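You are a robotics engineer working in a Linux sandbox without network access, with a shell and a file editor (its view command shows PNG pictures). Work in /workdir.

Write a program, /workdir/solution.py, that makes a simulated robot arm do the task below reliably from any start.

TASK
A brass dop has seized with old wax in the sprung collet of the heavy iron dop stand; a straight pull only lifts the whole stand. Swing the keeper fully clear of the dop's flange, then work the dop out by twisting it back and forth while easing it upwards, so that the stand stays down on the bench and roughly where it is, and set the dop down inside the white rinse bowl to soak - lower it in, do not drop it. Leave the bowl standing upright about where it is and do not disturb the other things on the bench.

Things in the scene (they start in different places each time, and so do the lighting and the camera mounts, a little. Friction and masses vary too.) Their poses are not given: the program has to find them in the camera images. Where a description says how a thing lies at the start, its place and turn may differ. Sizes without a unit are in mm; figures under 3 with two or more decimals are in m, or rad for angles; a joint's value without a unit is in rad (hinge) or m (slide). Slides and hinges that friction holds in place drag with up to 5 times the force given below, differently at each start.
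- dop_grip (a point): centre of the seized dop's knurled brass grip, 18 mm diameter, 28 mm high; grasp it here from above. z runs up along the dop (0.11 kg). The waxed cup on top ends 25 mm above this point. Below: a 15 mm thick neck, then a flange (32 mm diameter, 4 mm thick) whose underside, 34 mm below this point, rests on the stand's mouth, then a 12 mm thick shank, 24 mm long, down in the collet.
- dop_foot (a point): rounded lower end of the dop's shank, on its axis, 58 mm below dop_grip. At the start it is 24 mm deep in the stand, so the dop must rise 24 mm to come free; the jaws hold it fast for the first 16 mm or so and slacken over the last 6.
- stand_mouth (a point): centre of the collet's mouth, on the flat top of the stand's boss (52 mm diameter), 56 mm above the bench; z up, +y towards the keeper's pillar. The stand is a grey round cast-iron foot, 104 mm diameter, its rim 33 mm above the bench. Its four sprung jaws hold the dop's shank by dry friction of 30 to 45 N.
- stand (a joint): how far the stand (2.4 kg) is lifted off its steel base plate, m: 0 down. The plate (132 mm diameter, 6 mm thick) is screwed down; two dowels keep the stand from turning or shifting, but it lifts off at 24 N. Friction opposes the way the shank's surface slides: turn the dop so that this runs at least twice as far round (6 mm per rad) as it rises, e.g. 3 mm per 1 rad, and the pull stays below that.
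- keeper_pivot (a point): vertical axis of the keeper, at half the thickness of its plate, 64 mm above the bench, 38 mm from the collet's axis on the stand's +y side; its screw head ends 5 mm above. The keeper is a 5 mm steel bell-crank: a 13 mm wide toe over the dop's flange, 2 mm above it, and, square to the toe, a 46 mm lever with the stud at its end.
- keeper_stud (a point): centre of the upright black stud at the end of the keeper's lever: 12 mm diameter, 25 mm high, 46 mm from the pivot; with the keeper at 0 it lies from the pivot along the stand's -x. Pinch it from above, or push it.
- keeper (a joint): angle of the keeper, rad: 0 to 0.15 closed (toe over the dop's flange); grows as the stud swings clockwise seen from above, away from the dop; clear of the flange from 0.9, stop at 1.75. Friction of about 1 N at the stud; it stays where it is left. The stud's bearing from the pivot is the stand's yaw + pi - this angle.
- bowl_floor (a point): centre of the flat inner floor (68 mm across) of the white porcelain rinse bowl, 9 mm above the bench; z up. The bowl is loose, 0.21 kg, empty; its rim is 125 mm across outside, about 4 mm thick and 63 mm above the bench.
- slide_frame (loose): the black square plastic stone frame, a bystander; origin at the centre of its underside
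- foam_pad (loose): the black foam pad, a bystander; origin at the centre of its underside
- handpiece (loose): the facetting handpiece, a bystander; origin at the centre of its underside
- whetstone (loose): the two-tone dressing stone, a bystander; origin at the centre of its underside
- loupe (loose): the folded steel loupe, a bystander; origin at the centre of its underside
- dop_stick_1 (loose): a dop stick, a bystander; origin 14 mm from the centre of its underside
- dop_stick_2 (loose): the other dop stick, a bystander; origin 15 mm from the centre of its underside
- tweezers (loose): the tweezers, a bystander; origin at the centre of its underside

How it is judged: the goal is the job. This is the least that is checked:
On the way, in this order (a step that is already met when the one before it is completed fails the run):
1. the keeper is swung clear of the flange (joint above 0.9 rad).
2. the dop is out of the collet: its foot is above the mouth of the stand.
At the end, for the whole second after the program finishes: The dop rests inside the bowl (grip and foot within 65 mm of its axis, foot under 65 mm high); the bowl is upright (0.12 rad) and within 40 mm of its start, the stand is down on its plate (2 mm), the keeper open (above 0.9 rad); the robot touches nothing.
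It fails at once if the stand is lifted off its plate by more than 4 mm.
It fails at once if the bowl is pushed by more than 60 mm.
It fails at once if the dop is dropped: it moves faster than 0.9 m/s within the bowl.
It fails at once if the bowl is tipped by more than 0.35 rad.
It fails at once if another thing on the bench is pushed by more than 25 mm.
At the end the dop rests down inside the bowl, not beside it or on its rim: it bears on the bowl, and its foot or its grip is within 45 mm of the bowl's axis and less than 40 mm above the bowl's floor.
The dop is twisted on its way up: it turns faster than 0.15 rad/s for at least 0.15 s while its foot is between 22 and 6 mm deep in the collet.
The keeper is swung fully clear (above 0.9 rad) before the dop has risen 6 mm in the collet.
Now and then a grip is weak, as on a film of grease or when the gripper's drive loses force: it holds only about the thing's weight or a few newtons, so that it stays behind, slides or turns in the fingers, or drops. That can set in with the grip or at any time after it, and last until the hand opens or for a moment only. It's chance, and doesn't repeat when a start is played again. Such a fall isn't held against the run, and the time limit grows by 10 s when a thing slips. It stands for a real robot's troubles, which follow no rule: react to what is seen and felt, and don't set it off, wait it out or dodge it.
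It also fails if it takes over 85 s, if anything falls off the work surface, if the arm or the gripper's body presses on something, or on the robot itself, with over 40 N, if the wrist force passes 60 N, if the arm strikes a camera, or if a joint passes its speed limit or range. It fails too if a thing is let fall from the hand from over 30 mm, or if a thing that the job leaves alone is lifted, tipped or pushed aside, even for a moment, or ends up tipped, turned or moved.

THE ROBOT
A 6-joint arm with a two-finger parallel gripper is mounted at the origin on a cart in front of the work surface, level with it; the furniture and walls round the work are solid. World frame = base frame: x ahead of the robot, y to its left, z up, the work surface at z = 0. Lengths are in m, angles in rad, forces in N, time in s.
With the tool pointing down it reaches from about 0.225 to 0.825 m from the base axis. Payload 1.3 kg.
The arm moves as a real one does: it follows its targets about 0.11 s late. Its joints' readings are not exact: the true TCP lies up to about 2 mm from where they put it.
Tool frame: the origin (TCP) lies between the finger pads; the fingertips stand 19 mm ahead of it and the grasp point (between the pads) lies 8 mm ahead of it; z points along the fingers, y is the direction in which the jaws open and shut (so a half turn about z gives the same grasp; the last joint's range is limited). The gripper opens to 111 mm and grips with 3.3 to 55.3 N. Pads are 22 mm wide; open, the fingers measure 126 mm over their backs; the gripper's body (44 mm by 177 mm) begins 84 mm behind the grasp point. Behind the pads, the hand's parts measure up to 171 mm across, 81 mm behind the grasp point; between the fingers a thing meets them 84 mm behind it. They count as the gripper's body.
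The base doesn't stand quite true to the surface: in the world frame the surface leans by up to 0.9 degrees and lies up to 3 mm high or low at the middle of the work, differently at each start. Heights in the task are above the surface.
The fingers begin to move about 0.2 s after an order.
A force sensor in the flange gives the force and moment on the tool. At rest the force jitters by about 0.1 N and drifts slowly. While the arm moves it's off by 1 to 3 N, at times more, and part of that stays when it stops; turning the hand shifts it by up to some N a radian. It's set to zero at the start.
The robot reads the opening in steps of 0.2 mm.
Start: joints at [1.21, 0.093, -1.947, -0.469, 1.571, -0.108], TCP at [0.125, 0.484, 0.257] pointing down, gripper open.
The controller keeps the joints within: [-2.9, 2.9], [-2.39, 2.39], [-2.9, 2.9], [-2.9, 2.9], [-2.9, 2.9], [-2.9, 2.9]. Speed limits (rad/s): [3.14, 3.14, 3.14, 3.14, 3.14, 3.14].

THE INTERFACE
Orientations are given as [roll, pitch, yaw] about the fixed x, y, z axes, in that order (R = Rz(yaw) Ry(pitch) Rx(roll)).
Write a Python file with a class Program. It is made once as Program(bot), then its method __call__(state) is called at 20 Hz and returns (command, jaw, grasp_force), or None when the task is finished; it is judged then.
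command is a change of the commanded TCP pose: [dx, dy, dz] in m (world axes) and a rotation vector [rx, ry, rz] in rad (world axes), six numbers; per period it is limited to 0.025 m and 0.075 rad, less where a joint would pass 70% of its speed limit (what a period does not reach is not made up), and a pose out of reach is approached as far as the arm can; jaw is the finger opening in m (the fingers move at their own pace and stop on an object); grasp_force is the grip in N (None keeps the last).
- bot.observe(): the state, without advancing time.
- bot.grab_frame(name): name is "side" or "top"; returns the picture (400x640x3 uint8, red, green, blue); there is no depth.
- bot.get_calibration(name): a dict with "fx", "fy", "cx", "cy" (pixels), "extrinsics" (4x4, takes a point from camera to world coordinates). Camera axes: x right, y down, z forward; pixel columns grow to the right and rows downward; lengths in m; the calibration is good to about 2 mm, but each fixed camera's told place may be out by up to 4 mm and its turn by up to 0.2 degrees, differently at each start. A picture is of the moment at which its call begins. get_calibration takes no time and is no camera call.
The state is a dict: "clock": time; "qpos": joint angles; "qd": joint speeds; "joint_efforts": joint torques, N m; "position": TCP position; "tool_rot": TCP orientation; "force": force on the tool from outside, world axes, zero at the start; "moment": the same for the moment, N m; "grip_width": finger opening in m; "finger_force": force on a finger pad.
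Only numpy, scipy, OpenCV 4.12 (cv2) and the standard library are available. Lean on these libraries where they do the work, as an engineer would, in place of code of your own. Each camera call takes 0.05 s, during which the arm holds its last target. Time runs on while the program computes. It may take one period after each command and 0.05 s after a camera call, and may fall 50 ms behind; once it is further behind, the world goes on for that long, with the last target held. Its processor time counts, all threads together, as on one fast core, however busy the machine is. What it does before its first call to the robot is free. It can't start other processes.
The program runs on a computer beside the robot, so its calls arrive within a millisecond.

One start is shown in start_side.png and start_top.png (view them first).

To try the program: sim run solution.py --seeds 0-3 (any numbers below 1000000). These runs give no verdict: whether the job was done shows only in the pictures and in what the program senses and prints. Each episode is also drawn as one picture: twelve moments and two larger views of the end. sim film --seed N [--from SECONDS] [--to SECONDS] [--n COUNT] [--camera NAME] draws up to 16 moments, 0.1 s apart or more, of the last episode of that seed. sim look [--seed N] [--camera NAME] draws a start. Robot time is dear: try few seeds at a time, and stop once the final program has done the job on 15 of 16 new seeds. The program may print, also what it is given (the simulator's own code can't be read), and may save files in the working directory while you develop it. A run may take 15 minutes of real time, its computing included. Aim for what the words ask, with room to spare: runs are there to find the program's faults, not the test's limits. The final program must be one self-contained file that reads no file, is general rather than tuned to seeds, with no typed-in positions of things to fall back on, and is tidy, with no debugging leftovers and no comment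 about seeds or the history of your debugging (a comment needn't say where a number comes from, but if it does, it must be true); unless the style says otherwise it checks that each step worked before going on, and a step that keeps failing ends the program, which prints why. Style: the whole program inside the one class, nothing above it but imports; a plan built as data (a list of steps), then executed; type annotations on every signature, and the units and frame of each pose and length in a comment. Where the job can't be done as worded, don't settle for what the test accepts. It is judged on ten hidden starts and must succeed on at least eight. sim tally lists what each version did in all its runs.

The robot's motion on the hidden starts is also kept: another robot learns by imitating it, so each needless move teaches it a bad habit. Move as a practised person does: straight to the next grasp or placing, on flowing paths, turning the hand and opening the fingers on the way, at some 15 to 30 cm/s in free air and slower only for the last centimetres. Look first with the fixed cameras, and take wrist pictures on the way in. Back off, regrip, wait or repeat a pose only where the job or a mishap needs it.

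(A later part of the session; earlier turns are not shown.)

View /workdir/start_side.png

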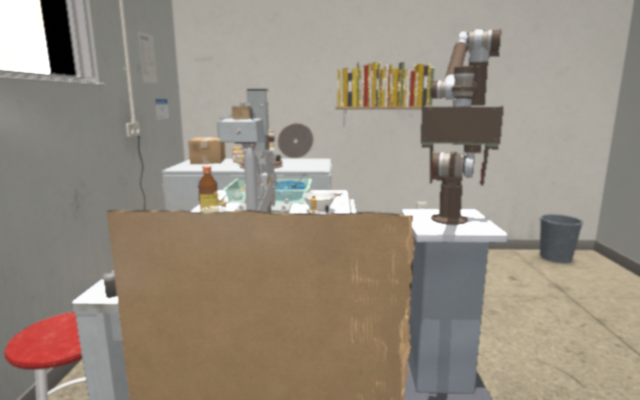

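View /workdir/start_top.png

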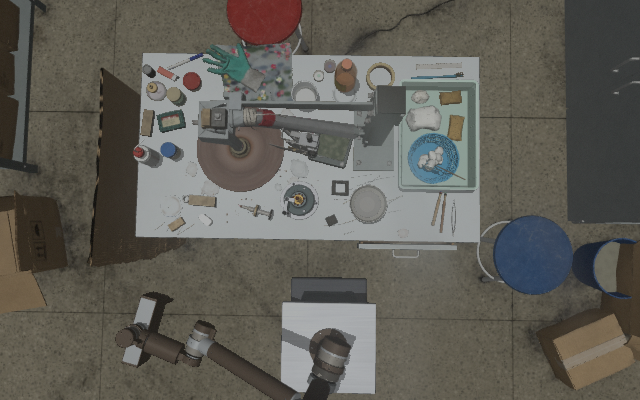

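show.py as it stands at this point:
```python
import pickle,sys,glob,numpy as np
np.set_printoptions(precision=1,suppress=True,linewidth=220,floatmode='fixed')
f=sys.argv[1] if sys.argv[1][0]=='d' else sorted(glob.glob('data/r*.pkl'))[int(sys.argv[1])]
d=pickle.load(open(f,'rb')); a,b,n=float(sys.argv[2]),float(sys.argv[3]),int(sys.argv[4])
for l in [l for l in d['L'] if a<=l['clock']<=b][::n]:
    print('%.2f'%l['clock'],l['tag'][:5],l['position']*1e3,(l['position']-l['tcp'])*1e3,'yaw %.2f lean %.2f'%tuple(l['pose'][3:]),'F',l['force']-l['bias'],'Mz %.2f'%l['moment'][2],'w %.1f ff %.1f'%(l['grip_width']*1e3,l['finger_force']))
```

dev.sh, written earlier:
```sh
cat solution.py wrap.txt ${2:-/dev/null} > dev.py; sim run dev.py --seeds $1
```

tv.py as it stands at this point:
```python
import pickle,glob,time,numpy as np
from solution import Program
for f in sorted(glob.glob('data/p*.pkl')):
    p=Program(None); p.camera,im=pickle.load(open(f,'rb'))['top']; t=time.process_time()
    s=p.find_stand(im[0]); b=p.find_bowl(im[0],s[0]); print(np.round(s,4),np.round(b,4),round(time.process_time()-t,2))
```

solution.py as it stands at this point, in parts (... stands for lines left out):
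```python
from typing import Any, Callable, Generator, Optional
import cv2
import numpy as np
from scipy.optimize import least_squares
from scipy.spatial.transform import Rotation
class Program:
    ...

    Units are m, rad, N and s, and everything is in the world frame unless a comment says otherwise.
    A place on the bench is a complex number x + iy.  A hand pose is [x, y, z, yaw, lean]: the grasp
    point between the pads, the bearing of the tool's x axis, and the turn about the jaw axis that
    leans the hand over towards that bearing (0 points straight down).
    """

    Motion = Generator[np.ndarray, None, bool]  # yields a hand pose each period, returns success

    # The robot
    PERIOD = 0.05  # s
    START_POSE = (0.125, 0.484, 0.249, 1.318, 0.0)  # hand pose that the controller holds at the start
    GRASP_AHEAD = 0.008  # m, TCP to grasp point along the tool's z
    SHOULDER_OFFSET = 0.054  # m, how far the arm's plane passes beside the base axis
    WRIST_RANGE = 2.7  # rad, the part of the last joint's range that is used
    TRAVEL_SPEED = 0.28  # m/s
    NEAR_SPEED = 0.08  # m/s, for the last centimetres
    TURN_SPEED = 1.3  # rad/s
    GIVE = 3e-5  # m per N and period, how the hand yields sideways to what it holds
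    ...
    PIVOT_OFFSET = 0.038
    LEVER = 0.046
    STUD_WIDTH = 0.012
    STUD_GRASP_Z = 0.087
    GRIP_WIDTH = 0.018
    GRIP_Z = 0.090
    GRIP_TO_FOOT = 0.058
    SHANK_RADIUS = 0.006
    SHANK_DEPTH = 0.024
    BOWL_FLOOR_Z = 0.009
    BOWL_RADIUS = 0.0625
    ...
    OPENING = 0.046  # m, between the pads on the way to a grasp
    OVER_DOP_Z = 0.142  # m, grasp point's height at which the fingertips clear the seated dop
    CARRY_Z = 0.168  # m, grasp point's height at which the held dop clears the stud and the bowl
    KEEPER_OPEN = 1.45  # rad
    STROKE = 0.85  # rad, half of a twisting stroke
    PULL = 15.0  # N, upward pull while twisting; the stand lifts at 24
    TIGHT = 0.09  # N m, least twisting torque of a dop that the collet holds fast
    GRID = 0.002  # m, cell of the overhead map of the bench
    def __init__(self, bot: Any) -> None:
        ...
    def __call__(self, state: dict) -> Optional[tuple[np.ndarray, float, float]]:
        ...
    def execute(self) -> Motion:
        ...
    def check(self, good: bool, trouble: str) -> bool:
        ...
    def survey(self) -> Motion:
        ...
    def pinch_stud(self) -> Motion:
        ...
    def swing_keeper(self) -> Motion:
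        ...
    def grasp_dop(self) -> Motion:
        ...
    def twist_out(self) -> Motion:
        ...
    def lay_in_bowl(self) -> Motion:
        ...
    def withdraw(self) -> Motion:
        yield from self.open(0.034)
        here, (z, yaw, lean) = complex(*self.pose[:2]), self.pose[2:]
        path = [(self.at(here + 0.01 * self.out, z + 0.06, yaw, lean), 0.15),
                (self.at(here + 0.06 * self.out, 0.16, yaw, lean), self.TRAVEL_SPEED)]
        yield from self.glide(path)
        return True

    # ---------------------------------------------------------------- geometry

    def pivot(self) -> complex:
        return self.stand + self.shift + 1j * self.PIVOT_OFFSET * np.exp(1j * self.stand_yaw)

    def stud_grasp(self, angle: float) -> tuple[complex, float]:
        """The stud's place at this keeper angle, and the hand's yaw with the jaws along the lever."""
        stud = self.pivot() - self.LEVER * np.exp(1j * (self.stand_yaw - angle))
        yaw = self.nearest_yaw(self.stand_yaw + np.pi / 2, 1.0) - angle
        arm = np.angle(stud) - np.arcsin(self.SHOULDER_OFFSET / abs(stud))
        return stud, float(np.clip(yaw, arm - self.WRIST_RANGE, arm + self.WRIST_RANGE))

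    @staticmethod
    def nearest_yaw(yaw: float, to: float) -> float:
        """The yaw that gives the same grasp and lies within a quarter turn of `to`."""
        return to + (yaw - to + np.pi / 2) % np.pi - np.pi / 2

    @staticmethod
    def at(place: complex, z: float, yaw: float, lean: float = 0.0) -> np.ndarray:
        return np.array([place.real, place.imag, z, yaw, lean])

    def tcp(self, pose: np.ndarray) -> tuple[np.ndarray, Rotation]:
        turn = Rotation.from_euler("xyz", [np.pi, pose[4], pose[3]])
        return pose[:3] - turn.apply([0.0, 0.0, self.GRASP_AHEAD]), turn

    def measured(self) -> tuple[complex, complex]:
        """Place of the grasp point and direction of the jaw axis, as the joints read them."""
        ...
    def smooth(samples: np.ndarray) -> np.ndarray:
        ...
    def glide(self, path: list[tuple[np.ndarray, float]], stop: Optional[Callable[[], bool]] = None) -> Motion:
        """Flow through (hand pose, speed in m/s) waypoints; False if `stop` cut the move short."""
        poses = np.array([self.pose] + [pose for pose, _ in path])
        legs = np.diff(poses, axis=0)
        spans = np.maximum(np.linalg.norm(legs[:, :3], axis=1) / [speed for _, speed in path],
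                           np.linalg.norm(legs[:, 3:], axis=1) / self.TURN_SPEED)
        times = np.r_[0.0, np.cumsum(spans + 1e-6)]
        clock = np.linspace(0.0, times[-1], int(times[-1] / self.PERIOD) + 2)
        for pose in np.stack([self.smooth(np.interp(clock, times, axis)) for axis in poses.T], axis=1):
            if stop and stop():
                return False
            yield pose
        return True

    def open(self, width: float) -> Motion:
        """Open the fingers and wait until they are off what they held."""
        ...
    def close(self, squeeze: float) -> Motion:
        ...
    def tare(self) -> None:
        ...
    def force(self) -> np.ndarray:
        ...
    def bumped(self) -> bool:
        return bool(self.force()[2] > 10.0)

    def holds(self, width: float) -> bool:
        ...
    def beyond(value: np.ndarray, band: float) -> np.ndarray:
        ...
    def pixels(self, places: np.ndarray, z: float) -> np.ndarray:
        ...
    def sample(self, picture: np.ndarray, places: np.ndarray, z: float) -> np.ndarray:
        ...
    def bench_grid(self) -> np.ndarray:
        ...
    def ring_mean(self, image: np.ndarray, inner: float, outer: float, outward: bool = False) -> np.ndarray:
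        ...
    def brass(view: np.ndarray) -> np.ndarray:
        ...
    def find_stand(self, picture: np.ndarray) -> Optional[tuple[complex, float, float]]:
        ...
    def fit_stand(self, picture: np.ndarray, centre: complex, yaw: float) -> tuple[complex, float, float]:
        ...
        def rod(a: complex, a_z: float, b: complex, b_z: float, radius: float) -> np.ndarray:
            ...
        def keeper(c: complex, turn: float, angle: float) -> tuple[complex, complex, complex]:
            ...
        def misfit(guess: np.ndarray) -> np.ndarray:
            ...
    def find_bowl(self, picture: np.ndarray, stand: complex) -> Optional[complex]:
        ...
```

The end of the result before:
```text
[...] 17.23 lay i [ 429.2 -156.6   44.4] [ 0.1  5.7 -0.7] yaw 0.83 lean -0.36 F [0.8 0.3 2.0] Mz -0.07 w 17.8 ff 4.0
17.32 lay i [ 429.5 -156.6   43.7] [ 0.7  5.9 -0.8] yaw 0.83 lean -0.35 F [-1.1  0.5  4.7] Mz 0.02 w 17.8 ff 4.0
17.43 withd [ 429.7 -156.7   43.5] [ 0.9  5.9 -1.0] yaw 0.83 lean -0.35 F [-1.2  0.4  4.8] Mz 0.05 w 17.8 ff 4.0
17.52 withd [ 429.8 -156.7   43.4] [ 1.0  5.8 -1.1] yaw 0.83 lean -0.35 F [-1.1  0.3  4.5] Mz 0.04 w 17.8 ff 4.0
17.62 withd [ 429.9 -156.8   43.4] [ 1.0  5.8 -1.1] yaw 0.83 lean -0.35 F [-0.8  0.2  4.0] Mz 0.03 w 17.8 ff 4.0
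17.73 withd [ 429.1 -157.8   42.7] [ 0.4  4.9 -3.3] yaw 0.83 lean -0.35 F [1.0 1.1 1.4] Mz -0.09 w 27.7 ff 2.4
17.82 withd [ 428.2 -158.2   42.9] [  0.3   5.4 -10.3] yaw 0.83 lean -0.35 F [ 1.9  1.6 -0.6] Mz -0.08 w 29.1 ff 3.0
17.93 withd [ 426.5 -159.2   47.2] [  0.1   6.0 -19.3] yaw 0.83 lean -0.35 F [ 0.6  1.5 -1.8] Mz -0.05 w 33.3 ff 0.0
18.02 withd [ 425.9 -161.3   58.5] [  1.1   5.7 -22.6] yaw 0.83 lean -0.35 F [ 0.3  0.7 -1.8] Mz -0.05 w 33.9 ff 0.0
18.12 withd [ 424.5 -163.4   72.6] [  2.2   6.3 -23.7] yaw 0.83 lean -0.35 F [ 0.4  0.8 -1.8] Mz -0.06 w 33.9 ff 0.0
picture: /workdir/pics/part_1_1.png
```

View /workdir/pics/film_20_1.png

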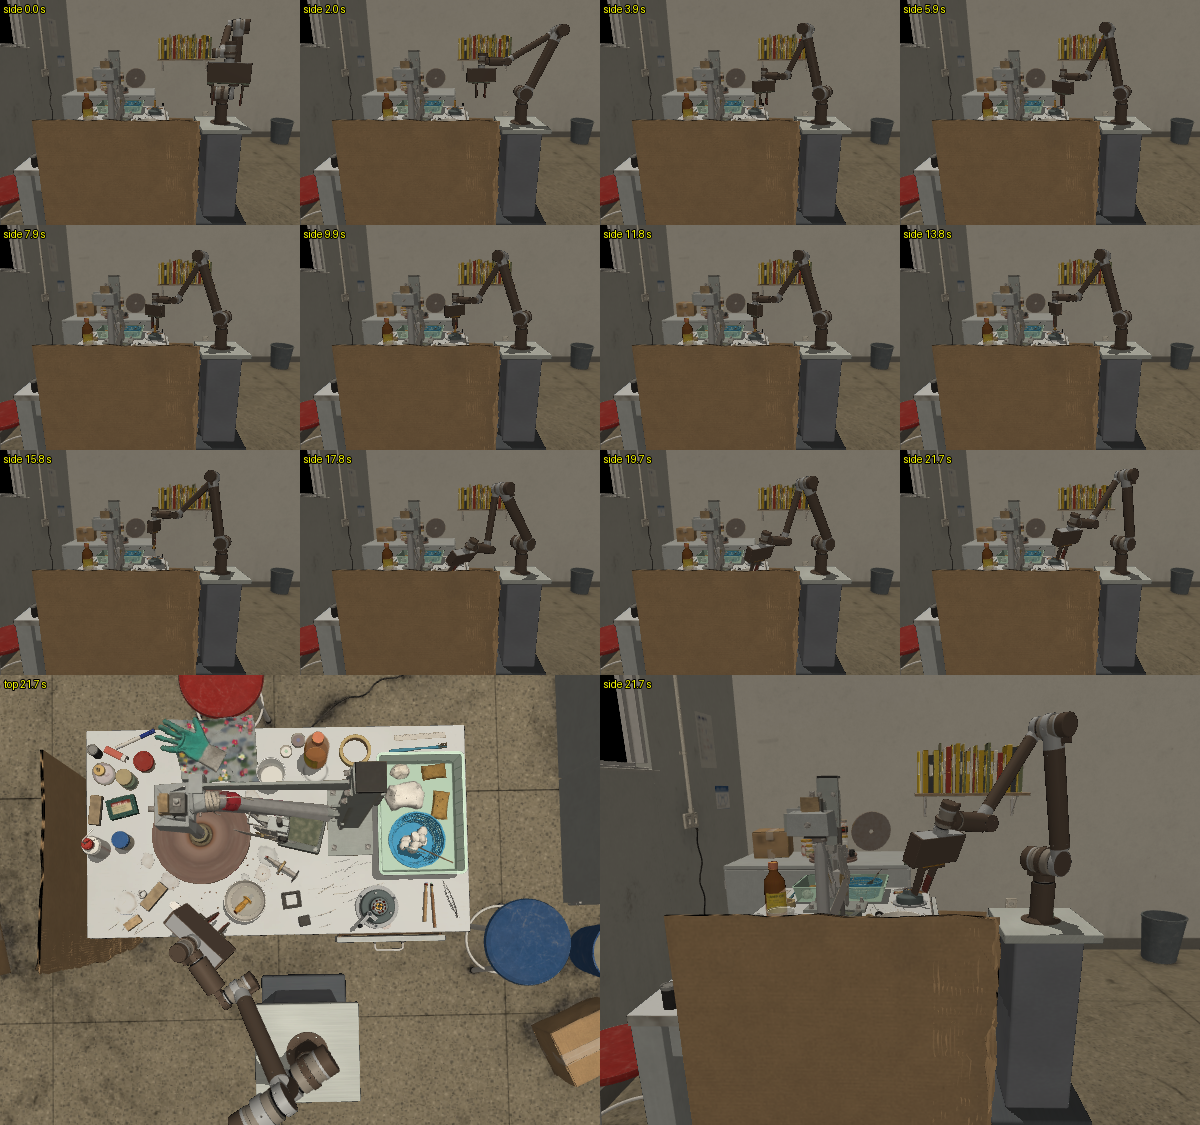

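```bash
cd /workdir; cat > f_pic.txt <<'E'
    def fault(s,r):
        if s.tag in('lay in bowl','withdraw') and s.pose[2]<.075 and len(s.L)%3==0:
            s.bot.grab_frame('top'); s.bot.grab_frame('side')
        return r
E
sh dev.sh 0 f_pic.txt; cat > cl.py <<'E'
import pickle,glob,numpy as np,cv2
from solution import Program
d=pickle.load(open(sorted(glob.glob('data/r*.pkl'))[-1],'rb'))
p=Program(None);p.camera=d['cam'];u,v=p.pixels(np.array(d['bowl']),.04).astype(int)
P=[im for n,im in d['P'] if n in('lay in bowl','withdraw')]
T=[np.vstack([cv2.resize(a[v-28:v+28,u-28:u+28,::-1],None,fx=5,fy=5,interpolation=cv2.INTER_CUBIC),cv2.resize(b[170:226,295:351,::-1],None,fx=5,fy=5,interpolation=cv2.INTER_CUBIC)]) for a,b in zip(P[::2],P[1::2])]
T=T[-14:];T+=[T[0]*0]*(14-len(T))
cv2.imwrite('z.png',np.vstack([np.hstack(T[:7]),np.hstack(T[7:])]))
end=[im for n,im in d['P'] if n=='end'][0];print(1e3*(p.find_bowl(end,d['stand'])-d['bowl']))
E
python3 cl.py; python3 show.py -1 16 22 3
```

View /workdir/z.png

```text
seed 0: ran (21.47 s, 0.07 s of it while the program computed)
  peaks (forces smoothed over 0.04 s; joint_speed as a share of its limit): {'wrist_N': 11.03, 'joint_speed': 0.46}
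  printed:
    The dop lies in the bowl.
    data/r1799219908383.pkl survey@0.0 pinch stud@3.0 swing keeper@4.7 grasp dop@7.2 twist out@13.2 lay in bowl@18.6 withdraw@20.1
    stand (0.442+0.253j) yaw -0.26 bowl (0.45-0.143j) shift (-4.8-1.2j)
seed 0 drawn, picture: /workdir/pics/film_21_0.png
1 run
(-7.178878540636147-6.452288031904868j)
16.12 lay i [ 438.0 -155.5   72.7] [ 0.0 -2.9  1.9] yaw 0.83 lean -0.70 F [ 0.3 -0.5  0.4] Mz -0.06 w 17.8 ff 4.0
16.38 lay i [ 438.0 -153.1   71.1] [0.8 0.4 2.6] yaw 0.83 lean -0.69 F [-0.4 -0.9  0.6] Mz -0.06 w 17.8 ff 4.0
16.62 lay i [ 437.1 -153.4   68.0] [1.1 1.3 3.2] yaw 0.83 lean -0.67 F [ 0.2 -0.2  0.5] Mz -0.07 w 17.8 ff 4.0
16.88 lay i [ 435.8 -155.0   64.2] [1.1 1.1 3.2] yaw 0.83 lean -0.65 F [ 0.5 -0.3  0.7] Mz -0.06 w 17.8 ff 4.0
17.12 lay i [ 435.3 -155.7   61.4] [1.7 1.6 3.6] yaw 0.83 lean -0.62 F [ 0.6 -0.4  2.4] Mz -0.10 w 17.8 ff 4.0
17.38 lay i [ 432.2 -156.2   55.9] [-0.3  2.2  0.9] yaw 0.83 lean -0.56 F [ 0.4 -0.5  1.3] Mz -0.05 w 17.8 ff 4.0
17.62 lay i [ 430.6 -155.3   51.0] [-0.9  4.3 -1.1] yaw 0.83 lean -0.50 F [0.3 0.4 0.4] Mz -0.04 w 17.8 ff 4.0
17.88 lay i [ 432.0 -156.5   51.0] [1.4 4.2 1.6] yaw 0.83 lean -0.45 F [1.1 1.2 0.2] Mz -0.05 w 17.8 ff 4.0
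18.12 lay i [ 430.9 -159.8   49.0] [1.3 2.0 2.5] yaw 0.83 lean -0.39 F [1.0 0.5 0.3] Mz -0.06 w 17.8 ff 4.0
18.38 lay i [ 430.1 -161.0   46.7] [1.2 1.5 2.0] yaw 0.83 lean -0.35 F [1.3 0.9 0.8] Mz -0.05 w 17.8 ff 4.0
18.62 withd [ 430.5 -161.1   46.3] [1.7 1.5 1.8] yaw 0.83 lean -0.35 F [1.2 1.1 1.5] Mz -0.05 w 17.8 ff 4.3
18.88 withd [ 429.4 -162.0   45.5] [0.5 0.6 0.7] yaw 0.83 lean -0.35 F [0.2 1.9 2.4] Mz 0.05 w 21.2 ff 1.5
19.12 withd [ 428.0 -163.3   45.6] [ 0.1  0.3 -7.7] yaw 0.83 lean -0.35 F [2.1 0.3 0.4] Mz -0.09 w 33.7 ff 2.8
19.38 withd [ 426.4 -163.7   58.4] [  0.9   2.4 -15.4] yaw 0.83 lean -0.35 F [ 1.0  0.1 -1.7] Mz -0.04 w 33.9 ff 0.0
19.52 withd [ 424.1 -165.4   73.5] [  1.8   4.3 -22.8] yaw 0.83 lean -0.35 F [ 1.0 -0.2 -1.0] Mz -0.06 w 33.9 ff 0.0
19.68 withd [ 420.2 -169.4   96.1] [  9.0  12.3 -28.2] yaw 0.83 lean -0.35 F [ 0.9  0.9 -1.9] Mz -0.05 w 33.9 ff 0.0
19.82 withd [ 409.0 -181.5  124.0] [ 13.7  17.7 -30.5] yaw 0.83 lean -0.35 F [ 0.5  0.3 -1.7] Mz -0.05 w 33.9 ff 0.0
19.98 withd [ 394.6 -198.5  153.3] [  6.1   8.0 -13.8] yaw 0.83 lean -0.35 F [ 0.8 -0.7 -0.2] Mz -0.06 w 33.9 ff 0.0
```

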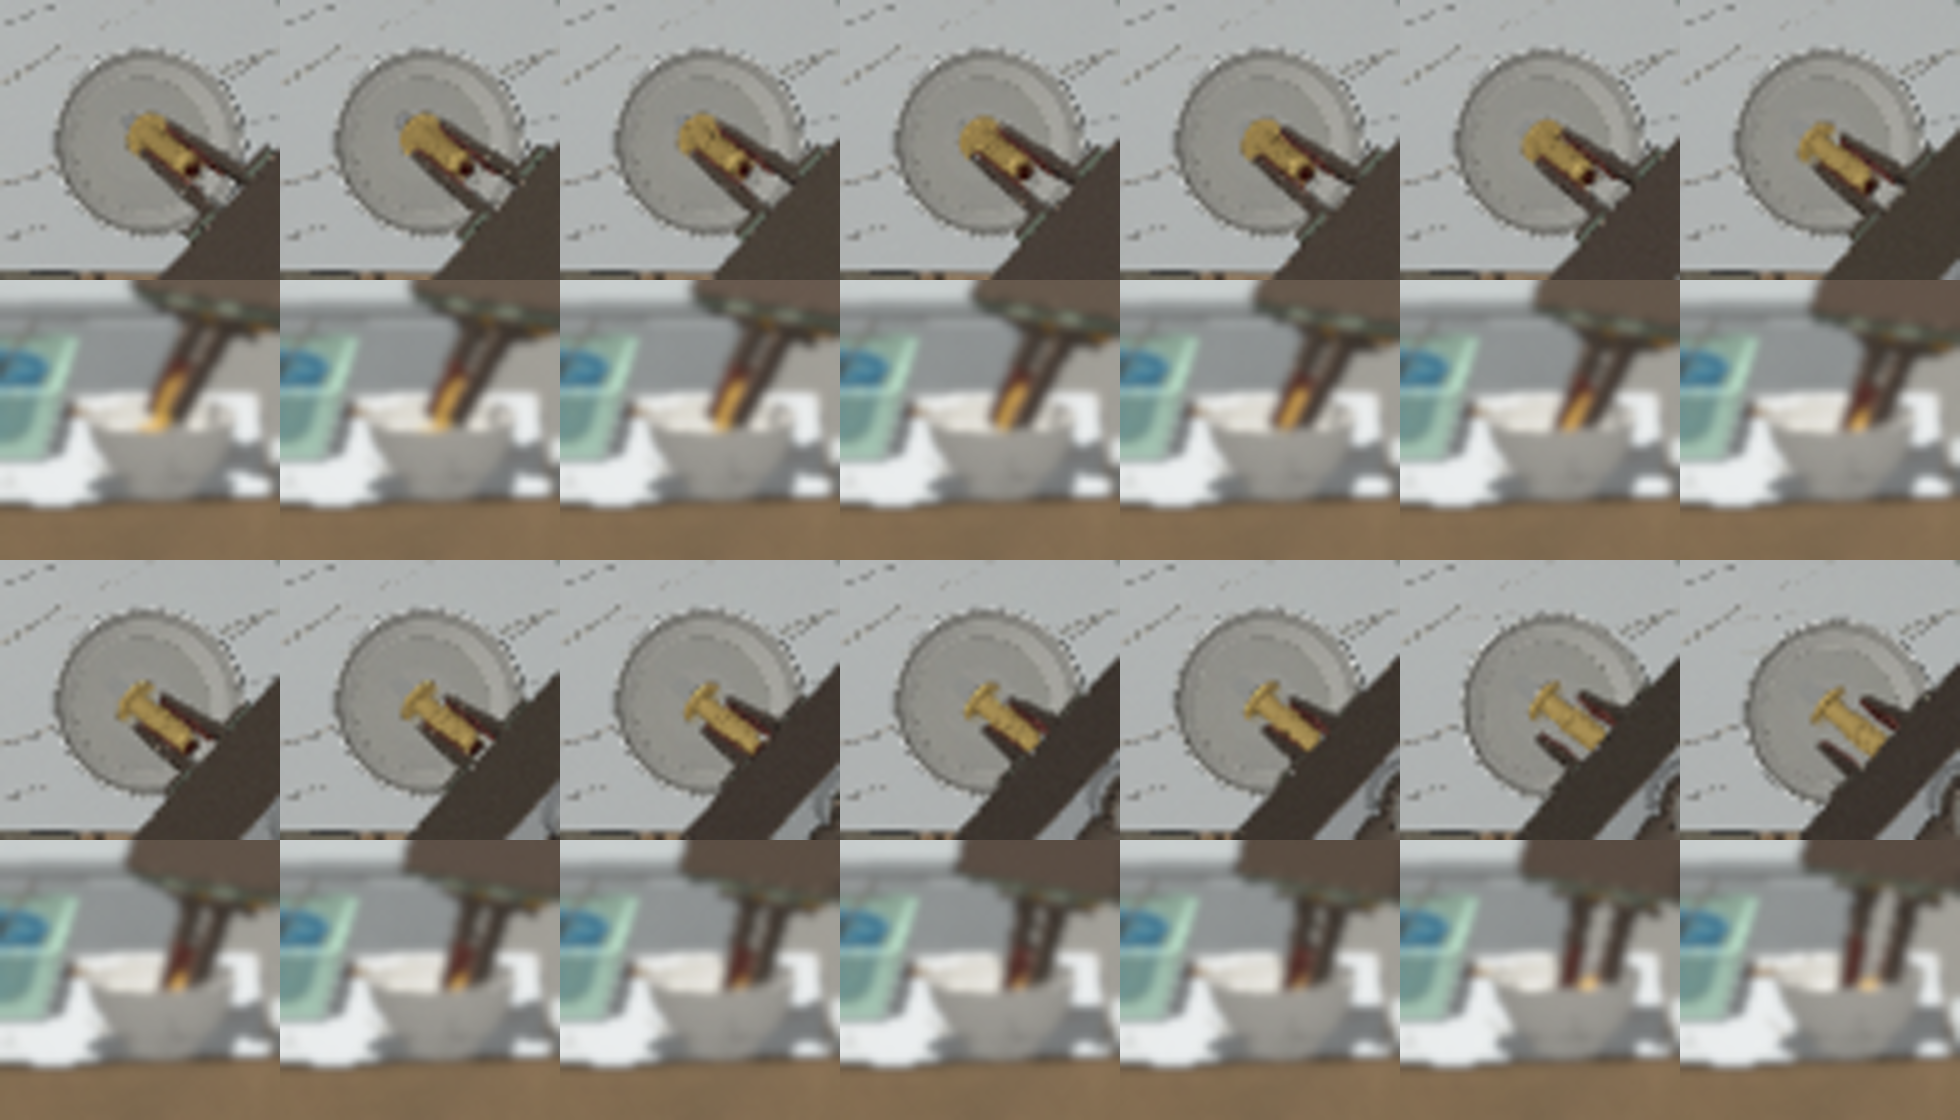

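```bash
cd /workdir; python3 - <<'E'
s=open('solution.py').read()
a=s.index('    Motion = Generator'); b=s.index('    # ---------------------------------------------------------------- geometry')
s=s[:a]+'''    Motion = Generator[np.ndarray, None, bool]  # yields a hand pose each period; returns whether it got through
    Step = Generator[np.ndarray, None, str]  # the same, but returns the step's outcome

    # The robot
    PERIOD = 0.05  # s
    START_POSE = (0.125, 0.484, 0.249, 1.318, 0.0)  # hand pose that the controller holds at the start
    GRASP_AHEAD = 0.008  # m, TCP to grasp point along the tool's z
    TIP_AHEAD = 0.011  # m, grasp point to fingertips along the tool's z
    SHOULDER_OFFSET = 0.054  # m, how far the arm's plane passes beside the base axis
    WRIST_RANGE = 2.7  # rad, the part of the last joint's range that is used
    TRAVEL_SPEED = 0.28  # m/s
    NEAR_SPEED = 0.08  # m/s, for the last centimetres
    TURN_SPEED = 1.3  # rad/s
    GIVE = 3e-5  # m per N and period, how the hand yields to a fixed thing that it holds

    # The things, in m: names ending in Z are heights above the bench, the rest lie along the thing itself
    PIVOT_OFFSET = 0.038
    LEVER = 0.046
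    STUD_WIDTH = 0.012
    STUD_GRASP_Z = 0.087
    GRIP_WIDTH = 0.018
    GRIP_Z = 0.090
    GRIP_TO_TOP = 0.025
    GRIP_TO_FOOT = 0.058
    SHANK_RADIUS = 0.006
    SHANK_DEPTH = 0.024
    TIGHT_DEPTH = 0.016  # the part of the dop's rise in which the collet holds it fast
    BOWL_FLOOR_Z = 0.009
    BOWL_RADIUS = 0.0625

    # The work
    OPENING = 0.046  # m, between the pads on the way to a grasp
    OVER_DOP_Z = 0.142  # m, grasp point's height at which the fingertips clear the seated dop
    CARRY_Z = 0.175  # m, grasp point's height at which the held dop clears the stud and the bowl
    LOOKOUT_X = 0.30  # m, with the grasp point this far ahead of the base the arm hides none of the bench
    KEEPER_OPEN = 1.45  # rad
    STROKE = 0.85  # rad, the hand twists between this yaw and its negative
    PITCH = 0.003  # m per rad, the steepest rise while the collet holds
    MAX_PULL = 18.0  # N, the pull at which the hand stops rising; the stand lifts at 24
    FIRM = 50.0  # N, grip on the dop
    GRID = 0.002  # m, cell of the overhead map of the bench

    def __init__(self, bot: Any) -> None:
        self.bot = bot
        self.state: dict = {}
        self.pose = np.array(self.START_POSE)  # commanded hand pose
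        self.jaw = self.OPENING  # m, commanded opening
        self.squeeze = 8.0  # N, commanded grip
        self.bias = np.zeros(3)  # N, force reading of the unloaded hand

        self.camera: dict = {}  # calibration of the top camera
        self.first_picture = np.empty(0)
        self.stand = self.bowl = self.fallen = 0j  # m, places as the camera sees them; `fallen` is a lying dop's grip
        self.stand_yaw = self.keeper = self.fallen_bearing = 0.0  # rad; the bearing is that of the dop's cup
        self.shift = 0j  # m, from where the camera puts a thing to where the hand finds it
        self.arc: list[tuple[float, float, float]] = []  # lever direction (x, y) and the shift felt along it, m
        self.sidestep = 0.0  # m, across the lever: where to try next after missing the stud
        self.risen = 0.0  # m, how far the dop has come up in the collet
        self.overhang = 0.0  # m, how far above the middle of its grip the dop is held

        # Each step checks its own result and names an outcome, which picks the next step (None: finished).
        # An outcome that is not listed is a mishap, and leads to a fresh look at the bench.
        self.plan: list[dict] = [
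            {"name": "survey", "do": self.survey, "tries": 3,
             "next": {"found": "pinch stud", "stand or bowl not seen": "survey"}},
            {"name": "pinch stud", "do": self.pinch_stud, "tries": 4, "next": {"held": "swing keeper"}},
            {"name": "swing keeper", "do": self.swing_keeper, "tries": 4, "next": {"open": "grasp dop"}},
            {"name": "grasp dop", "do": self.grasp_dop, "tries": 6, "next": {"held": "twist out"}},
            {"name": "twist out", "do": self.twist_out, "tries": 5,
             "next": {"free": "lay in bowl", "grip slips": "grasp dop", "dop stuck": "grasp dop"}},
            {"name": "lay in bowl", "do": self.lay_in_bowl, "tries": 3, "next": {"down": "withdraw"}},
            {"name": "withdraw", "do": self.withdraw, "tries": 3, "next": {"dop in bowl": None}},
            {"name": "look again", "do": self.look_again, "tries": 7,
             "next": {"keeper shut": "pinch stud", "dop in stand": "grasp dop", "dop fallen": "pick up",
                      "dop in bowl": None}},
            {"name": "pick up", "do": self.pick_up, "tries": 4, "next": {"held": "lower flat"}},
            {"name": "lower flat", "do": self.lower_flat, "tries": 3, "next": {"down": "withdraw"}},
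        ]
        self.motion = self.execute()

    def __call__(self, state: dict) -> Optional[tuple[np.ndarray, float, float]]:
        self.state = state
        pose = next(self.motion, None)
        if pose is None:
            return None
        (old_tcp, old_turn), (new_tcp, new_turn) = self.tcp(self.pose), self.tcp(pose)
        self.pose = np.array(pose)
        return np.r_[new_tcp - old_tcp, (new_turn * old_turn.inv()).as_rotvec()], self.jaw, self.squeeze

    def execute(self) -> Motion:
        steps = {step["name"]: step for step in self.plan}
        step, outcome = self.plan[0], ""
        while step:
            if step["tries"] == 0:
                print(f"Giving up: '{step['name']}' has been tried too often (last outcome: {outcome}).")
                return False
            step["tries"] -= 1
            outcome = yield from step["do"]()
            print(f"{self.state['clock']:5.1f} s  {step['name']}: {outcome}")
            step = steps.get(step["next"].get(outcome, "look again"))
        return True

    # ---------------------------------------------------------------- the job

    def survey(self) -> Step:
        """Find the stand, its keeper and the bowl in the top camera."""
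        self.camera = self.bot.get_calibration("top")
        self.first_picture = self.bot.grab_frame("top")
        stand = self.find_stand(self.first_picture)
        bowl = self.find_bowl(self.first_picture, stand[0]) if stand else None
        if bowl is None:
            yield self.pose
            return "stand or bowl not seen"
        (self.stand, self.stand_yaw, self.keeper), self.bowl = stand, bowl
        return "found"

    def pinch_stud(self) -> Step:
        """Come down over the stud with the jaws along the lever, and close on it lightly."""
        stud, yaw = self.stud_grasp(self.keeper)
        self.jaw = self.OPENING
        path = [(self.at(stud, self.OVER_DOP_Z + 0.015, yaw), self.TRAVEL_SPEED),
                (self.at(stud, self.STUD_GRASP_Z + 0.02, yaw), 0.15),
                (self.at(stud, self.STUD_GRASP_Z, yaw), self.NEAR_SPEED)]
        if (yield from self.glide(path, self.bumped)):
            yield from self.close(9.0)
            if self.holds(self.STUD_WIDTH):
                return "held"
        self.sidestep = -self.sidestep if self.sidestep else 0.009
        return "stud missed"

    def swing_keeper(self) -> Step:
        """Lead the stud round the pivot, yielding along the lever; its arc shows where the stand truly is."""
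        start = self.pose.copy()
        give = np.r_[start[:2] - self.xy(self.stud_grasp(self.keeper)[0]), 0.0]  # m, from the planned arc
        periods = int((self.KEEPER_OPEN - self.keeper) / self.PERIOD) + 2  # at 1 rad/s
        width = self.state["grip_width"]
        for angle in self.smooth(np.linspace(self.keeper, self.KEEPER_OPEN, periods)):
            if self.state["grip_width"] < self.STUD_WIDTH - 0.004:
                return "stud slipped out"
            grasp, jaw_axis = self.measured()
            reach = self.xy(grasp - self.pivot())
            along = self.xy(jaw_axis) * np.sign(reach @ self.xy(jaw_axis))
            width = min(width, self.state["grip_width"])
            if self.state["grip_width"] < width + 0.001:
                self.arc.append((*along, reach @ along - self.LEVER))
            force = self.force()
            give += self.GIVE * np.r_[along * self.beyond(force[:2] @ along, 1.0), self.beyond(force[2], 2.0)]
            stud, yaw = self.stud_grasp(angle)
            yield self.at(stud, start[2], yaw) + np.r_[give, 0.0, 0.0]
        if not self.holds(self.STUD_WIDTH) or self.state["finger_force"] < 0.5 * self.squeeze:
            return "stud not held to the end"
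        self.keeper = self.KEEPER_OPEN
        arc = np.array(self.arc)
        self.shift = complex(*np.linalg.lstsq(arc[:, :2], arc[:, 2], rcond=0.05)[0])
        return "open"

    def grasp_dop(self) -> Step:
        """Let go, hop over the waxed cup unless the fingers are round the dop already, and take its grip."""
        yield from self.open(self.OPENING)
        here, dop = complex(*self.pose[:2]), self.stand + self.shift
        yaw = float(np.clip(self.pose[3], -self.STROKE, self.STROKE))
        top, grip = self.OVER_DOP_Z + self.risen, self.GRIP_Z + self.risen
        path = [(self.at(dop, grip, yaw), self.NEAR_SPEED)]
        if abs(here - dop) > 0.012:
            path[:0] = [(self.at(here, max(top - 0.025, self.pose[2]), self.pose[3]), 0.18),
                        (self.at(here + 0.3 * (dop - here), max(top, self.pose[2]), yaw), 0.18),
                        (self.at(dop, top, yaw), 0.18),
                        (self.at(dop, grip + 0.02, yaw), 0.12)]
        if not (yield from self.glide(path, self.bumped)):
            return "finger met something"
        yield from self.close(self.FIRM)
        return "held" if self.holds(self.GRIP_WIDTH) else "dop missed"

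    def twist_out(self) -> Step:
        """Twist to and fro, rising only while turning and only as fast as the pull allows."""
        pose = self.pose.copy()
        seat = self.state["position"][2] - self.risen  # m, TCP height with the dop right down
        first = rise = self.risen  # m, the hand's rise above the seat
        way, rate = -np.copysign(1.0, pose[3]), 0.0  # rate in rad/s
        pull, slid, weak = 0.0, 0.0, 0  # N smoothed; m risen with the dop left behind; periods of weak grip
        for _ in range(int(20.0 / self.PERIOD)):
            force = self.force()
            pull += 0.5 * (-force[2] - pull)
            climb = self.state["position"][2] - seat - rise
            rise += climb
            if pull > 3.5:
                self.risen = rise - slid
            elif self.risen < self.TIGHT_DEPTH - 0.004:
                slid += climb
            weak = weak + 1 if self.state["finger_force"] < 0.4 * self.FIRM else 0
            if not self.holds(self.GRIP_WIDTH):
                self.risen = float(np.clip(rise - self.GRIP_TO_TOP - self.TIP_AHEAD, 0.0, self.risen))
                return "grip slips"
            if slid > 0.004 or weak > 4:
                self.risen = float(np.clip(self.risen, 0.0, self.TIGHT_DEPTH))
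                return "grip slips"
            free = rise > max(self.SHANK_DEPTH, self.risen + slid + 0.006)
            if free and abs(rate) < 0.1:
                self.overhang = float(np.clip(self.risen + slid - self.TIGHT_DEPTH - 0.002, 0.0, 0.015))
                return "free"

            left = self.STROKE - way * pose[3]  # rad to the end of this stroke
            if left < 0.01:
                way, left = -way, 2 * self.STROKE
            wanted = 0.0 if free else way * min(1.4, np.sqrt(12.0 * left))
            rate += np.clip(wanted - rate, -8.0 * self.PERIOD, 8.0 * self.PERIOD)
            # The hand rises faster while it takes up the arm's slack, and once the collet has let go.
            easy = pull < 3.5 and not first + 0.0005 < rise < self.TIGHT_DEPTH
            pitch = np.clip(0.0008 * (self.MAX_PULL - pull), -self.PITCH, 0.007 if easy else self.PITCH)
            pose[:2] += self.GIVE * self.beyond(force[:2], 3.0)
            pose[2] += 0.0 if weak else pitch * abs(rate) * self.PERIOD
            pose[3] += rate * self.PERIOD
            yield pose
        return "dop stuck"

    def lay_in_bowl(self) -> Step:
        """Carry the dop over, put its foot on the bowl's floor and let it swivel down in a light grip."""
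        here, bowl, out = complex(*self.pose[:2]), self.bowl + self.shift, self.outwards()
        yaw = self.nearest_yaw(np.angle(out), 0.0)
        side = np.sign((out / np.exp(1j * yaw)).real)
        length = self.GRIP_TO_FOOT - self.SHANK_RADIUS + self.overhang  # m, grasp point to the centre of the foot

        def leaning(slant: float, lean: float, gap: float) -> np.ndarray:
            """Hand pose with the dop `slant` rad off upright, its foot `gap` m over the floor's far side."""
            z = self.BOWL_FLOOR_Z + self.SHANK_RADIUS + gap + length * np.cos(slant)
            return self.at(bowl + (length * np.sin(slant) - 0.026) * out, z, yaw, lean * side)

        path = [(self.at(here, self.CARRY_Z - 0.015, self.pose[3]), 0.14),
                (self.at(here + 0.2 * (bowl - here), self.CARRY_Z, self.pose[3]), 0.2),
                (leaning(0.7, 0.7, 0.085), self.TRAVEL_SPEED),
                (leaning(0.7, 0.7, 0.03), 0.15),
                (leaning(0.7, 0.7, 0.008), self.NEAR_SPEED)]
        yield from self.glide(path, lambda: self.bumped() or not self.holds(self.GRIP_WIDTH))
        if not self.holds(self.GRIP_WIDTH):
            return "dop lost"
        if abs(complex(*self.pose[:2]) - bowl) > 0.03 or self.pose[2] > 0.1:
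            yield from self.glide(path[2:])
        self.squeeze = 4.0
        self.tare()
        path = [(leaning(0.78, 0.62, 0.0), 0.04), (leaning(1.08, 0.15, 0.0), 0.03)]
        yield from self.glide(path, lambda: self.force()[2] > 7.0)
        return "down"

    def withdraw(self) -> Step:
        """Let go, lift the hand out and away, and see that the dop lies in the bowl."""
        yield from self.open(0.028)
        here, (z, yaw, lean), out = complex(*self.pose[:2]), self.pose[2:], self.outwards()
        path = [(self.at(here + 0.06 * abs(np.tan(lean)) * out, z + 0.06, yaw, lean), 0.15),
                (self.at(here + 0.10 * out, 0.16, yaw, lean), self.TRAVEL_SPEED)]
        yield from self.glide(path)
        return self.locate_dop(self.bot.grab_frame("top"))

    # ---------------------------------------------------------------- after a mishap

    def look_again(self) -> Step:
        """Take the hand out of the camera's way and see how things stand."""
        here, (z, yaw, lean) = complex(*self.pose[:2]), self.pose[2:]
        yield from self.open(0.03)
        clear = self.OVER_DOP_Z + self.TIGHT_DEPTH
        path = [(self.at(here, max(z, clear - 0.015), yaw, lean), 0.2),
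                (self.at(complex(self.LOOKOUT_X, here.imag), clear + 0.03, 0.0), self.TRAVEL_SPEED)]
        yield from self.glide(path)
        picture = self.bot.grab_frame("top")
        if self.keeper < self.KEEPER_OPEN:
            self.keeper = self.find_keeper(picture)
            return "keeper shut" if self.keeper < self.KEEPER_OPEN - 0.25 else "dop in stand"
        self.bowl = self.find_bowl(picture, self.stand) or self.bowl
        self.risen = min(self.risen, 0.010)
        outcome = self.locate_dop(picture)
        for _ in range(10):  # a fallen dop may still be rolling
            if outcome != "dop fallen":
                break
            before = self.fallen
            yield from [self.pose] * 3
            outcome = self.locate_dop(self.bot.grab_frame("top"))
            if abs(self.fallen - before) < 0.002:
                break
        return outcome

    def pick_up(self) -> Step:
        """Take the lying dop by its grip, feeling for the surface that it lies on."""
        dop, yaw = self.fallen + self.shift, self.nearest_yaw(self.fallen_bearing, 0.0)
        low = 0.075 if abs(self.fallen - self.stand) < 0.07 else 0.03  # m, where the hand starts to feel its way
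        self.jaw = 0.036
        path = [(self.at(dop, self.OVER_DOP_Z, yaw), self.TRAVEL_SPEED), (self.at(dop, low + 0.03, yaw), 0.15),
                (self.at(dop, low, yaw), 0.06), (self.at(dop, self.TIP_AHEAD - 0.012, yaw), 0.025)]
        yield from self.glide(path, self.bumped)
        yield self.pose + [0.0, 0.0, 0.002, 0.0, 0.0]
        yield from self.close(self.FIRM)
        return "held" if self.holds(self.GRIP_WIDTH) else "dop missed"

    def lower_flat(self) -> Step:
        """Carry the dop over as it lay, and lower it across the middle of the bowl until it bears."""
        here, yaw = complex(*self.pose[:2]), self.pose[3]
        to = self.bowl + self.shift + (self.GRIP_TO_FOOT - self.GRIP_TO_TOP) / 2 * np.exp(1j * self.fallen_bearing)
        path = [(self.at(here, 0.13, yaw), 0.18), (self.at(to, 0.13, yaw), self.TRAVEL_SPEED),
                (self.at(to, self.BOWL_FLOOR_Z + 0.045, yaw), 0.12)]
        if not (yield from self.glide(path, lambda: not self.holds(self.GRIP_WIDTH))):
            return "dop lost"
        self.tare()
        yield from self.glide([(self.at(to, self.BOWL_FLOOR_Z + 0.008, yaw), 0.025)], lambda: self.force()[2] > 3.5)
        return "down"

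'''+s[b:]
a=s.index('    def pivot(self)'); b=s.index('    @staticmethod\n    def nearest_yaw')
s=s[:a]+'''    def pivot(self) -> complex:
        """Place of the keeper's pivot as the camera sees it."""
        return self.stand + 1j * self.PIVOT_OFFSET * np.exp(1j * self.stand_yaw)

    def stud_grasp(self, angle: float) -> tuple[complex, float]:
        """The stud's place at this keeper angle, and the hand's yaw with the jaws along the lever."""
        stud = self.pivot() - complex(self.LEVER, self.sidestep) * np.exp(1j * (self.stand_yaw - angle))
        yaw = self.nearest_yaw(self.stand_yaw + np.pi / 2, 1.0) - angle
        arm = np.angle(stud) - np.arcsin(self.SHOULDER_OFFSET / abs(stud))
        return stud, float(np.clip(yaw, arm - self.WRIST_RANGE, arm + self.WRIST_RANGE))

    def outwards(self) -> complex:
        """Direction from the bowl with room for the hand: away from the stand, and a little towards the robot."""
        return np.exp(1j * (np.angle(self.bowl) + np.copysign(2.0, (self.bowl - self.stand).imag)))

    @staticmethod
    def xy(place: complex) -> np.ndarray:
        return np.array([place.real, place.imag])

'''+s[b:]
s=s.replace('''            if stop and stop():
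                return False
''','''            if stop and stop():
                # The arm is behind its target: take back the part of the descent that it has not yet made.
                turn = self.tcp(self.pose)[1]
                reached = (self.state["position"] + turn.apply([0.0, 0.0, self.GRASP_AHEAD]))[2]
                yield self.pose + [0.0, 0.0, np.clip(reached - self.pose[2], 0.0, 0.02), 0.0, 0.0]
                return False
''')
s=s.replace('''        return bool(self.force()[2] > 10.0)
''','''        """Whether the hand is suddenly pushed upwards; the sensor's slow wander is followed and left out."""
        self.bias += 0.1 * self.force()
        return bool(self.force()[2] > 6.0)
''')
s+='''
    def find_keeper(self, picture: np.ndarray) -> float:
        """The keeper's angle, rad: the one that puts the black stud and the bright toe where they are seen."""
        angles = np.arange(0.0, 1.76, 0.025)
        levers = -np.exp(1j * (self.stand_yaw - angles))[:, None]
        stud = self.LEVER + 0.003 * np.array([0, 1, 1j, -1, -1j])
        steel = np.array([0.011, 0.018, 0.025, 0.011j, 0.017j])
        black = self.sample(picture, self.pivot() + levers * stud, 0.082).mean(axis=(1, 2))
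        bright = self.sample(picture, self.pivot() + levers * steel, 0.066).mean(axis=(1, 2))
        return float(angles[np.argmax(0.5 * bright - black)])

    def locate_dop(self, picture: np.ndarray) -> str:
        """Say where the dop is, from the brass that has turned up since the start; note its pose if it lies loose."""
        grid = self.bench_grid()
        now, before = (self.brass(self.sample(p, grid, 0.015)) > 0.12 for p in (picture, self.first_picture))
        fresh = now & (cv2.dilate(before.astype("u1"), np.ones((5, 5))) == 0)
        count, blobs = cv2.connectedComponents(cv2.morphologyEx(now.astype("u1"), cv2.MORPH_CLOSE, np.ones((3, 3))))
        gains = np.bincount(blobs[fresh], minlength=count) * self.GRID ** 2  # m^2 of new brass in each blob
        if gains.max() < 3e-4:
            mouth = self.stand + 0.003 * (np.arange(-5, 6)[:, None] + 1j * np.arange(-5, 6))
            now, before = (self.brass(self.sample(p, mouth, 0.07)).mean() for p in (picture, self.first_picture))
            return "dop in stand" if now > 0.7 * before else "dop not seen"
        cells = grid[blobs == gains.argmax()]
        middle = cells.mean()
        if abs(middle - self.bowl) < 0.045:
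            return "dop in bowl"
        axis = np.exp(0.5j * np.angle(np.sum((cells - middle) ** 2)))
        local = (cells - middle) / axis
        if np.sum(local.real * local.imag ** 2) > 0:  # the wide flange marks the foot's end
            axis = -axis
        self.fallen, self.fallen_bearing = middle + 0.008 * axis, float(np.angle(axis))
        return "dop fallen"
'''
open('solution.py','w').write(s)
w=open('wrap.txt').read()
w=w.replace("s.ev.append('%s@%.1f%s'%(n,s.state['clock'],'' if r else '!'));","s.ev.append('%s:%s@%.1f'%(n,r,s.state['clock']));").replace("dbg=getattr(s,'dbg',None)","arc=s.arc,keeper=s.keeper")
w=w.replace("_Base=Program","_Base=Program\n_print=print\ndef print(*a):\n    if ' s  ' not in str(a[0]): _print(*a)")
w=w.replace("print(s.fn,' '.join(s.ev));","print(s.fn,' | '.join(s.ev));").replace("np.round(s.shift*1e3,1))","np.round(s.shift*1e3,1),'overhang %.1f risen %.1f'%(s.overhang*1e3,s.risen*1e3),'bowl moved %.1f'%(1e3*abs((s.find_bowl(s.P[-3][1],s.stand) or 0)-s.find_bowl(s.first_picture,s.stand))),'keeper seen %.2f'%s.find_keeper(s.P[-3][1]))")
open('wrap.txt','w').write(w)
E
cat > t3.py <<'E'
import pickle,glob,numpy as np
from solution import Program
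for f in sorted(glob.glob('data/p*.pkl')):
    p=Program(None); p.camera,im=pickle.load(open(f,'rb'))['top'];p.first_picture=im[0]
    p.stand,p.stand_yaw,k=p.find_stand(im[0]); print(round(k,2),p.find_keeper(im[1]),p.locate_dop(im[1]))
for f in sorted(glob.glob('data/r*.pkl')):
    d=pickle.load(open(f,'rb'));p=Program(None);p.camera=d['cam'];p.first_picture=d['P'][0][1];p.stand=d['stand'];p.stand_yaw=d['yaw'];e=[im for n,im in d['P'] if n=='end'][0]
    r=p.locate_dop(e);a=p.fallen-d['bowl'],p.fallen_bearing;p.bowl=d['bowl']
    m=p.stand + 0.003 * (np.arange(-5, 6)[:, None] + 1j * np.arange(-5, 6))
    print(r,np.round(a,3),np.angle(-p.outwards())+np.pi,p.find_keeper(e),[p.brass(p.sample(x,m,.07)).mean() for x in (e,p.first_picture)])
E
python3 t3.py; sh dev.sh 3-6; python3 plot.py 4
```

View /workdir/z.png

```text
0.09 0.07500000000000001 dop in stand
0.06 0.025 dop in stand
0.12 0.17500000000000002 dop in stand
0.12 0.2 dop in stand
0.12 0.1 dop in stand
0.05 0.07500000000000001 dop in stand
0.13 0.17500000000000002 dop in stand
0.16 0.125 dop in stand
0.02 0.0 dop in stand
0.08 0.1 dop in stand
0.12 0.15000000000000002 dop in stand
0.05 0.05 dop in stand
0.02 0.05 dop in stand
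0.08 0.07500000000000001 dop in stand
0.07 0.1 dop in stand
0.15 0.15000000000000002 dop in stand
dop fallen [-0.007+0.004j  2.552+0.j   ] 2.2084900053084424 1.425 [np.float32(0.02932719), np.float32(0.1361996)]
dop fallen [-0.02 -0.021j -2.309+0.j   ] 3.975606325333533 1.4500000000000002 [np.float32(0.037517946), np.float32(0.14939508)]
dop fallen [-0.016+0.015j  2.335+0.j   ] 2.378382912842187 1.375 [np.float32(0.04354903), np.float32(0.1325983)]
dop fallen [-0.019-0.027j -2.247+0.j   ] 3.975606325333533 1.4500000000000002 [np.float32(0.03730629), np.float32(0.14939508)]
seed 3: ran (20.87 s, 0.12 s of it while the program computed)
  peaks (forces smoothed over 0.04 s; joint_speed as a share of its limit): {'wrist_N': 22.6, 'joint_speed': 0.47}
  printed:
    data/r1799220231336.pkl survey:found@0.0 | pinch stud:held@4.2 | swing keeper:open@5.8 | grasp dop:held@8.3 | twist out:free@14.6 | lay in bowl:down@18.0 | withdraw:dop in bowl@19.4
    stand (0.48-0.148j) yaw 0.13 bowl (0.525+0.111j) shift (-0.3+4.6j) overhang 0.9 risen 18.6 bowl moved 2.1 keeper seen 1.38
seed 4: ran (20.62 s, 0.42 s of it while the program computed)
  peaks (forces smoothed over 0.04 s; joint_speed as a share of its limit): {'wrist_N': 11.62, 'joint_speed': 0.46}
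  printed:
    data/r1799220231259.pkl survey:found@0.0 | pinch stud:held@3.6 | swing keeper:open@5.2 | grasp dop:held@7.7 | twist out:free@14.4 | lay in bowl:down@17.7 | withdraw:dop in bowl@19.1
    stand (0.484+0.155j) yaw -0.59 bowl (0.468-0.124j) shift (2.8-0.4j) overhang 0.0 risen 17.0 bowl moved 5.1 keeper seen 1.33
seed 5: ran (22.28 s, 0.53 s of it while the program computed)
  peaks (forces smoothed over 0.04 s; joint_speed as a share of its limit): {'wrist_N': 10.19, 'joint_speed': 0.66}
  printed:
    data/r1799220231674.pkl survey:found@0.0 | pinch stud:held@4.8 | swing keeper:open@6.4 | grasp dop:held@8.9 | twist out:free@15.4 | lay in bowl:down@19.4 | withdraw:dop in bowl@20.8
    stand (0.435-0.228j) yaw -0.31 bowl (0.45+0.16j) shift (0.3-1.3j) overhang 0.0 risen 16.9 bowl moved 3.2 keeper seen 1.30
seed 6: ran (20.22 s, 0.53 s of it while the program computed)
  peaks (forces smoothed over 0.04 s; joint_speed as a share of its limit): {'wrist_N': 11.71, 'joint_speed': 0.51}
  printed:
    data/r1799220231235.pkl survey:found@0.0 | pinch stud:held@3.6 | swing keeper:open@5.2 | grasp dop:held@7.7 | twist out:free@13.7 | lay in bowl:down@17.4 | withdraw:dop in bowl@18.7
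    stand (0.476+0.144j) yaw -0.18 bowl (0.446-0.181j) shift (-2.6+2j) overhang 0.0 risen 16.7 bowl moved 3.2 keeper seen 1.43
seed 3 drawn, picture: /workdir/pics/film_25_3.png
seed 4 drawn, picture: /workdir/pics/film_25_4.png
seed 5 drawn, picture: /workdir/pics/film_25_5.png
seed 6 drawn, picture: /workdir/pics/film_25_6.png
4 run
```

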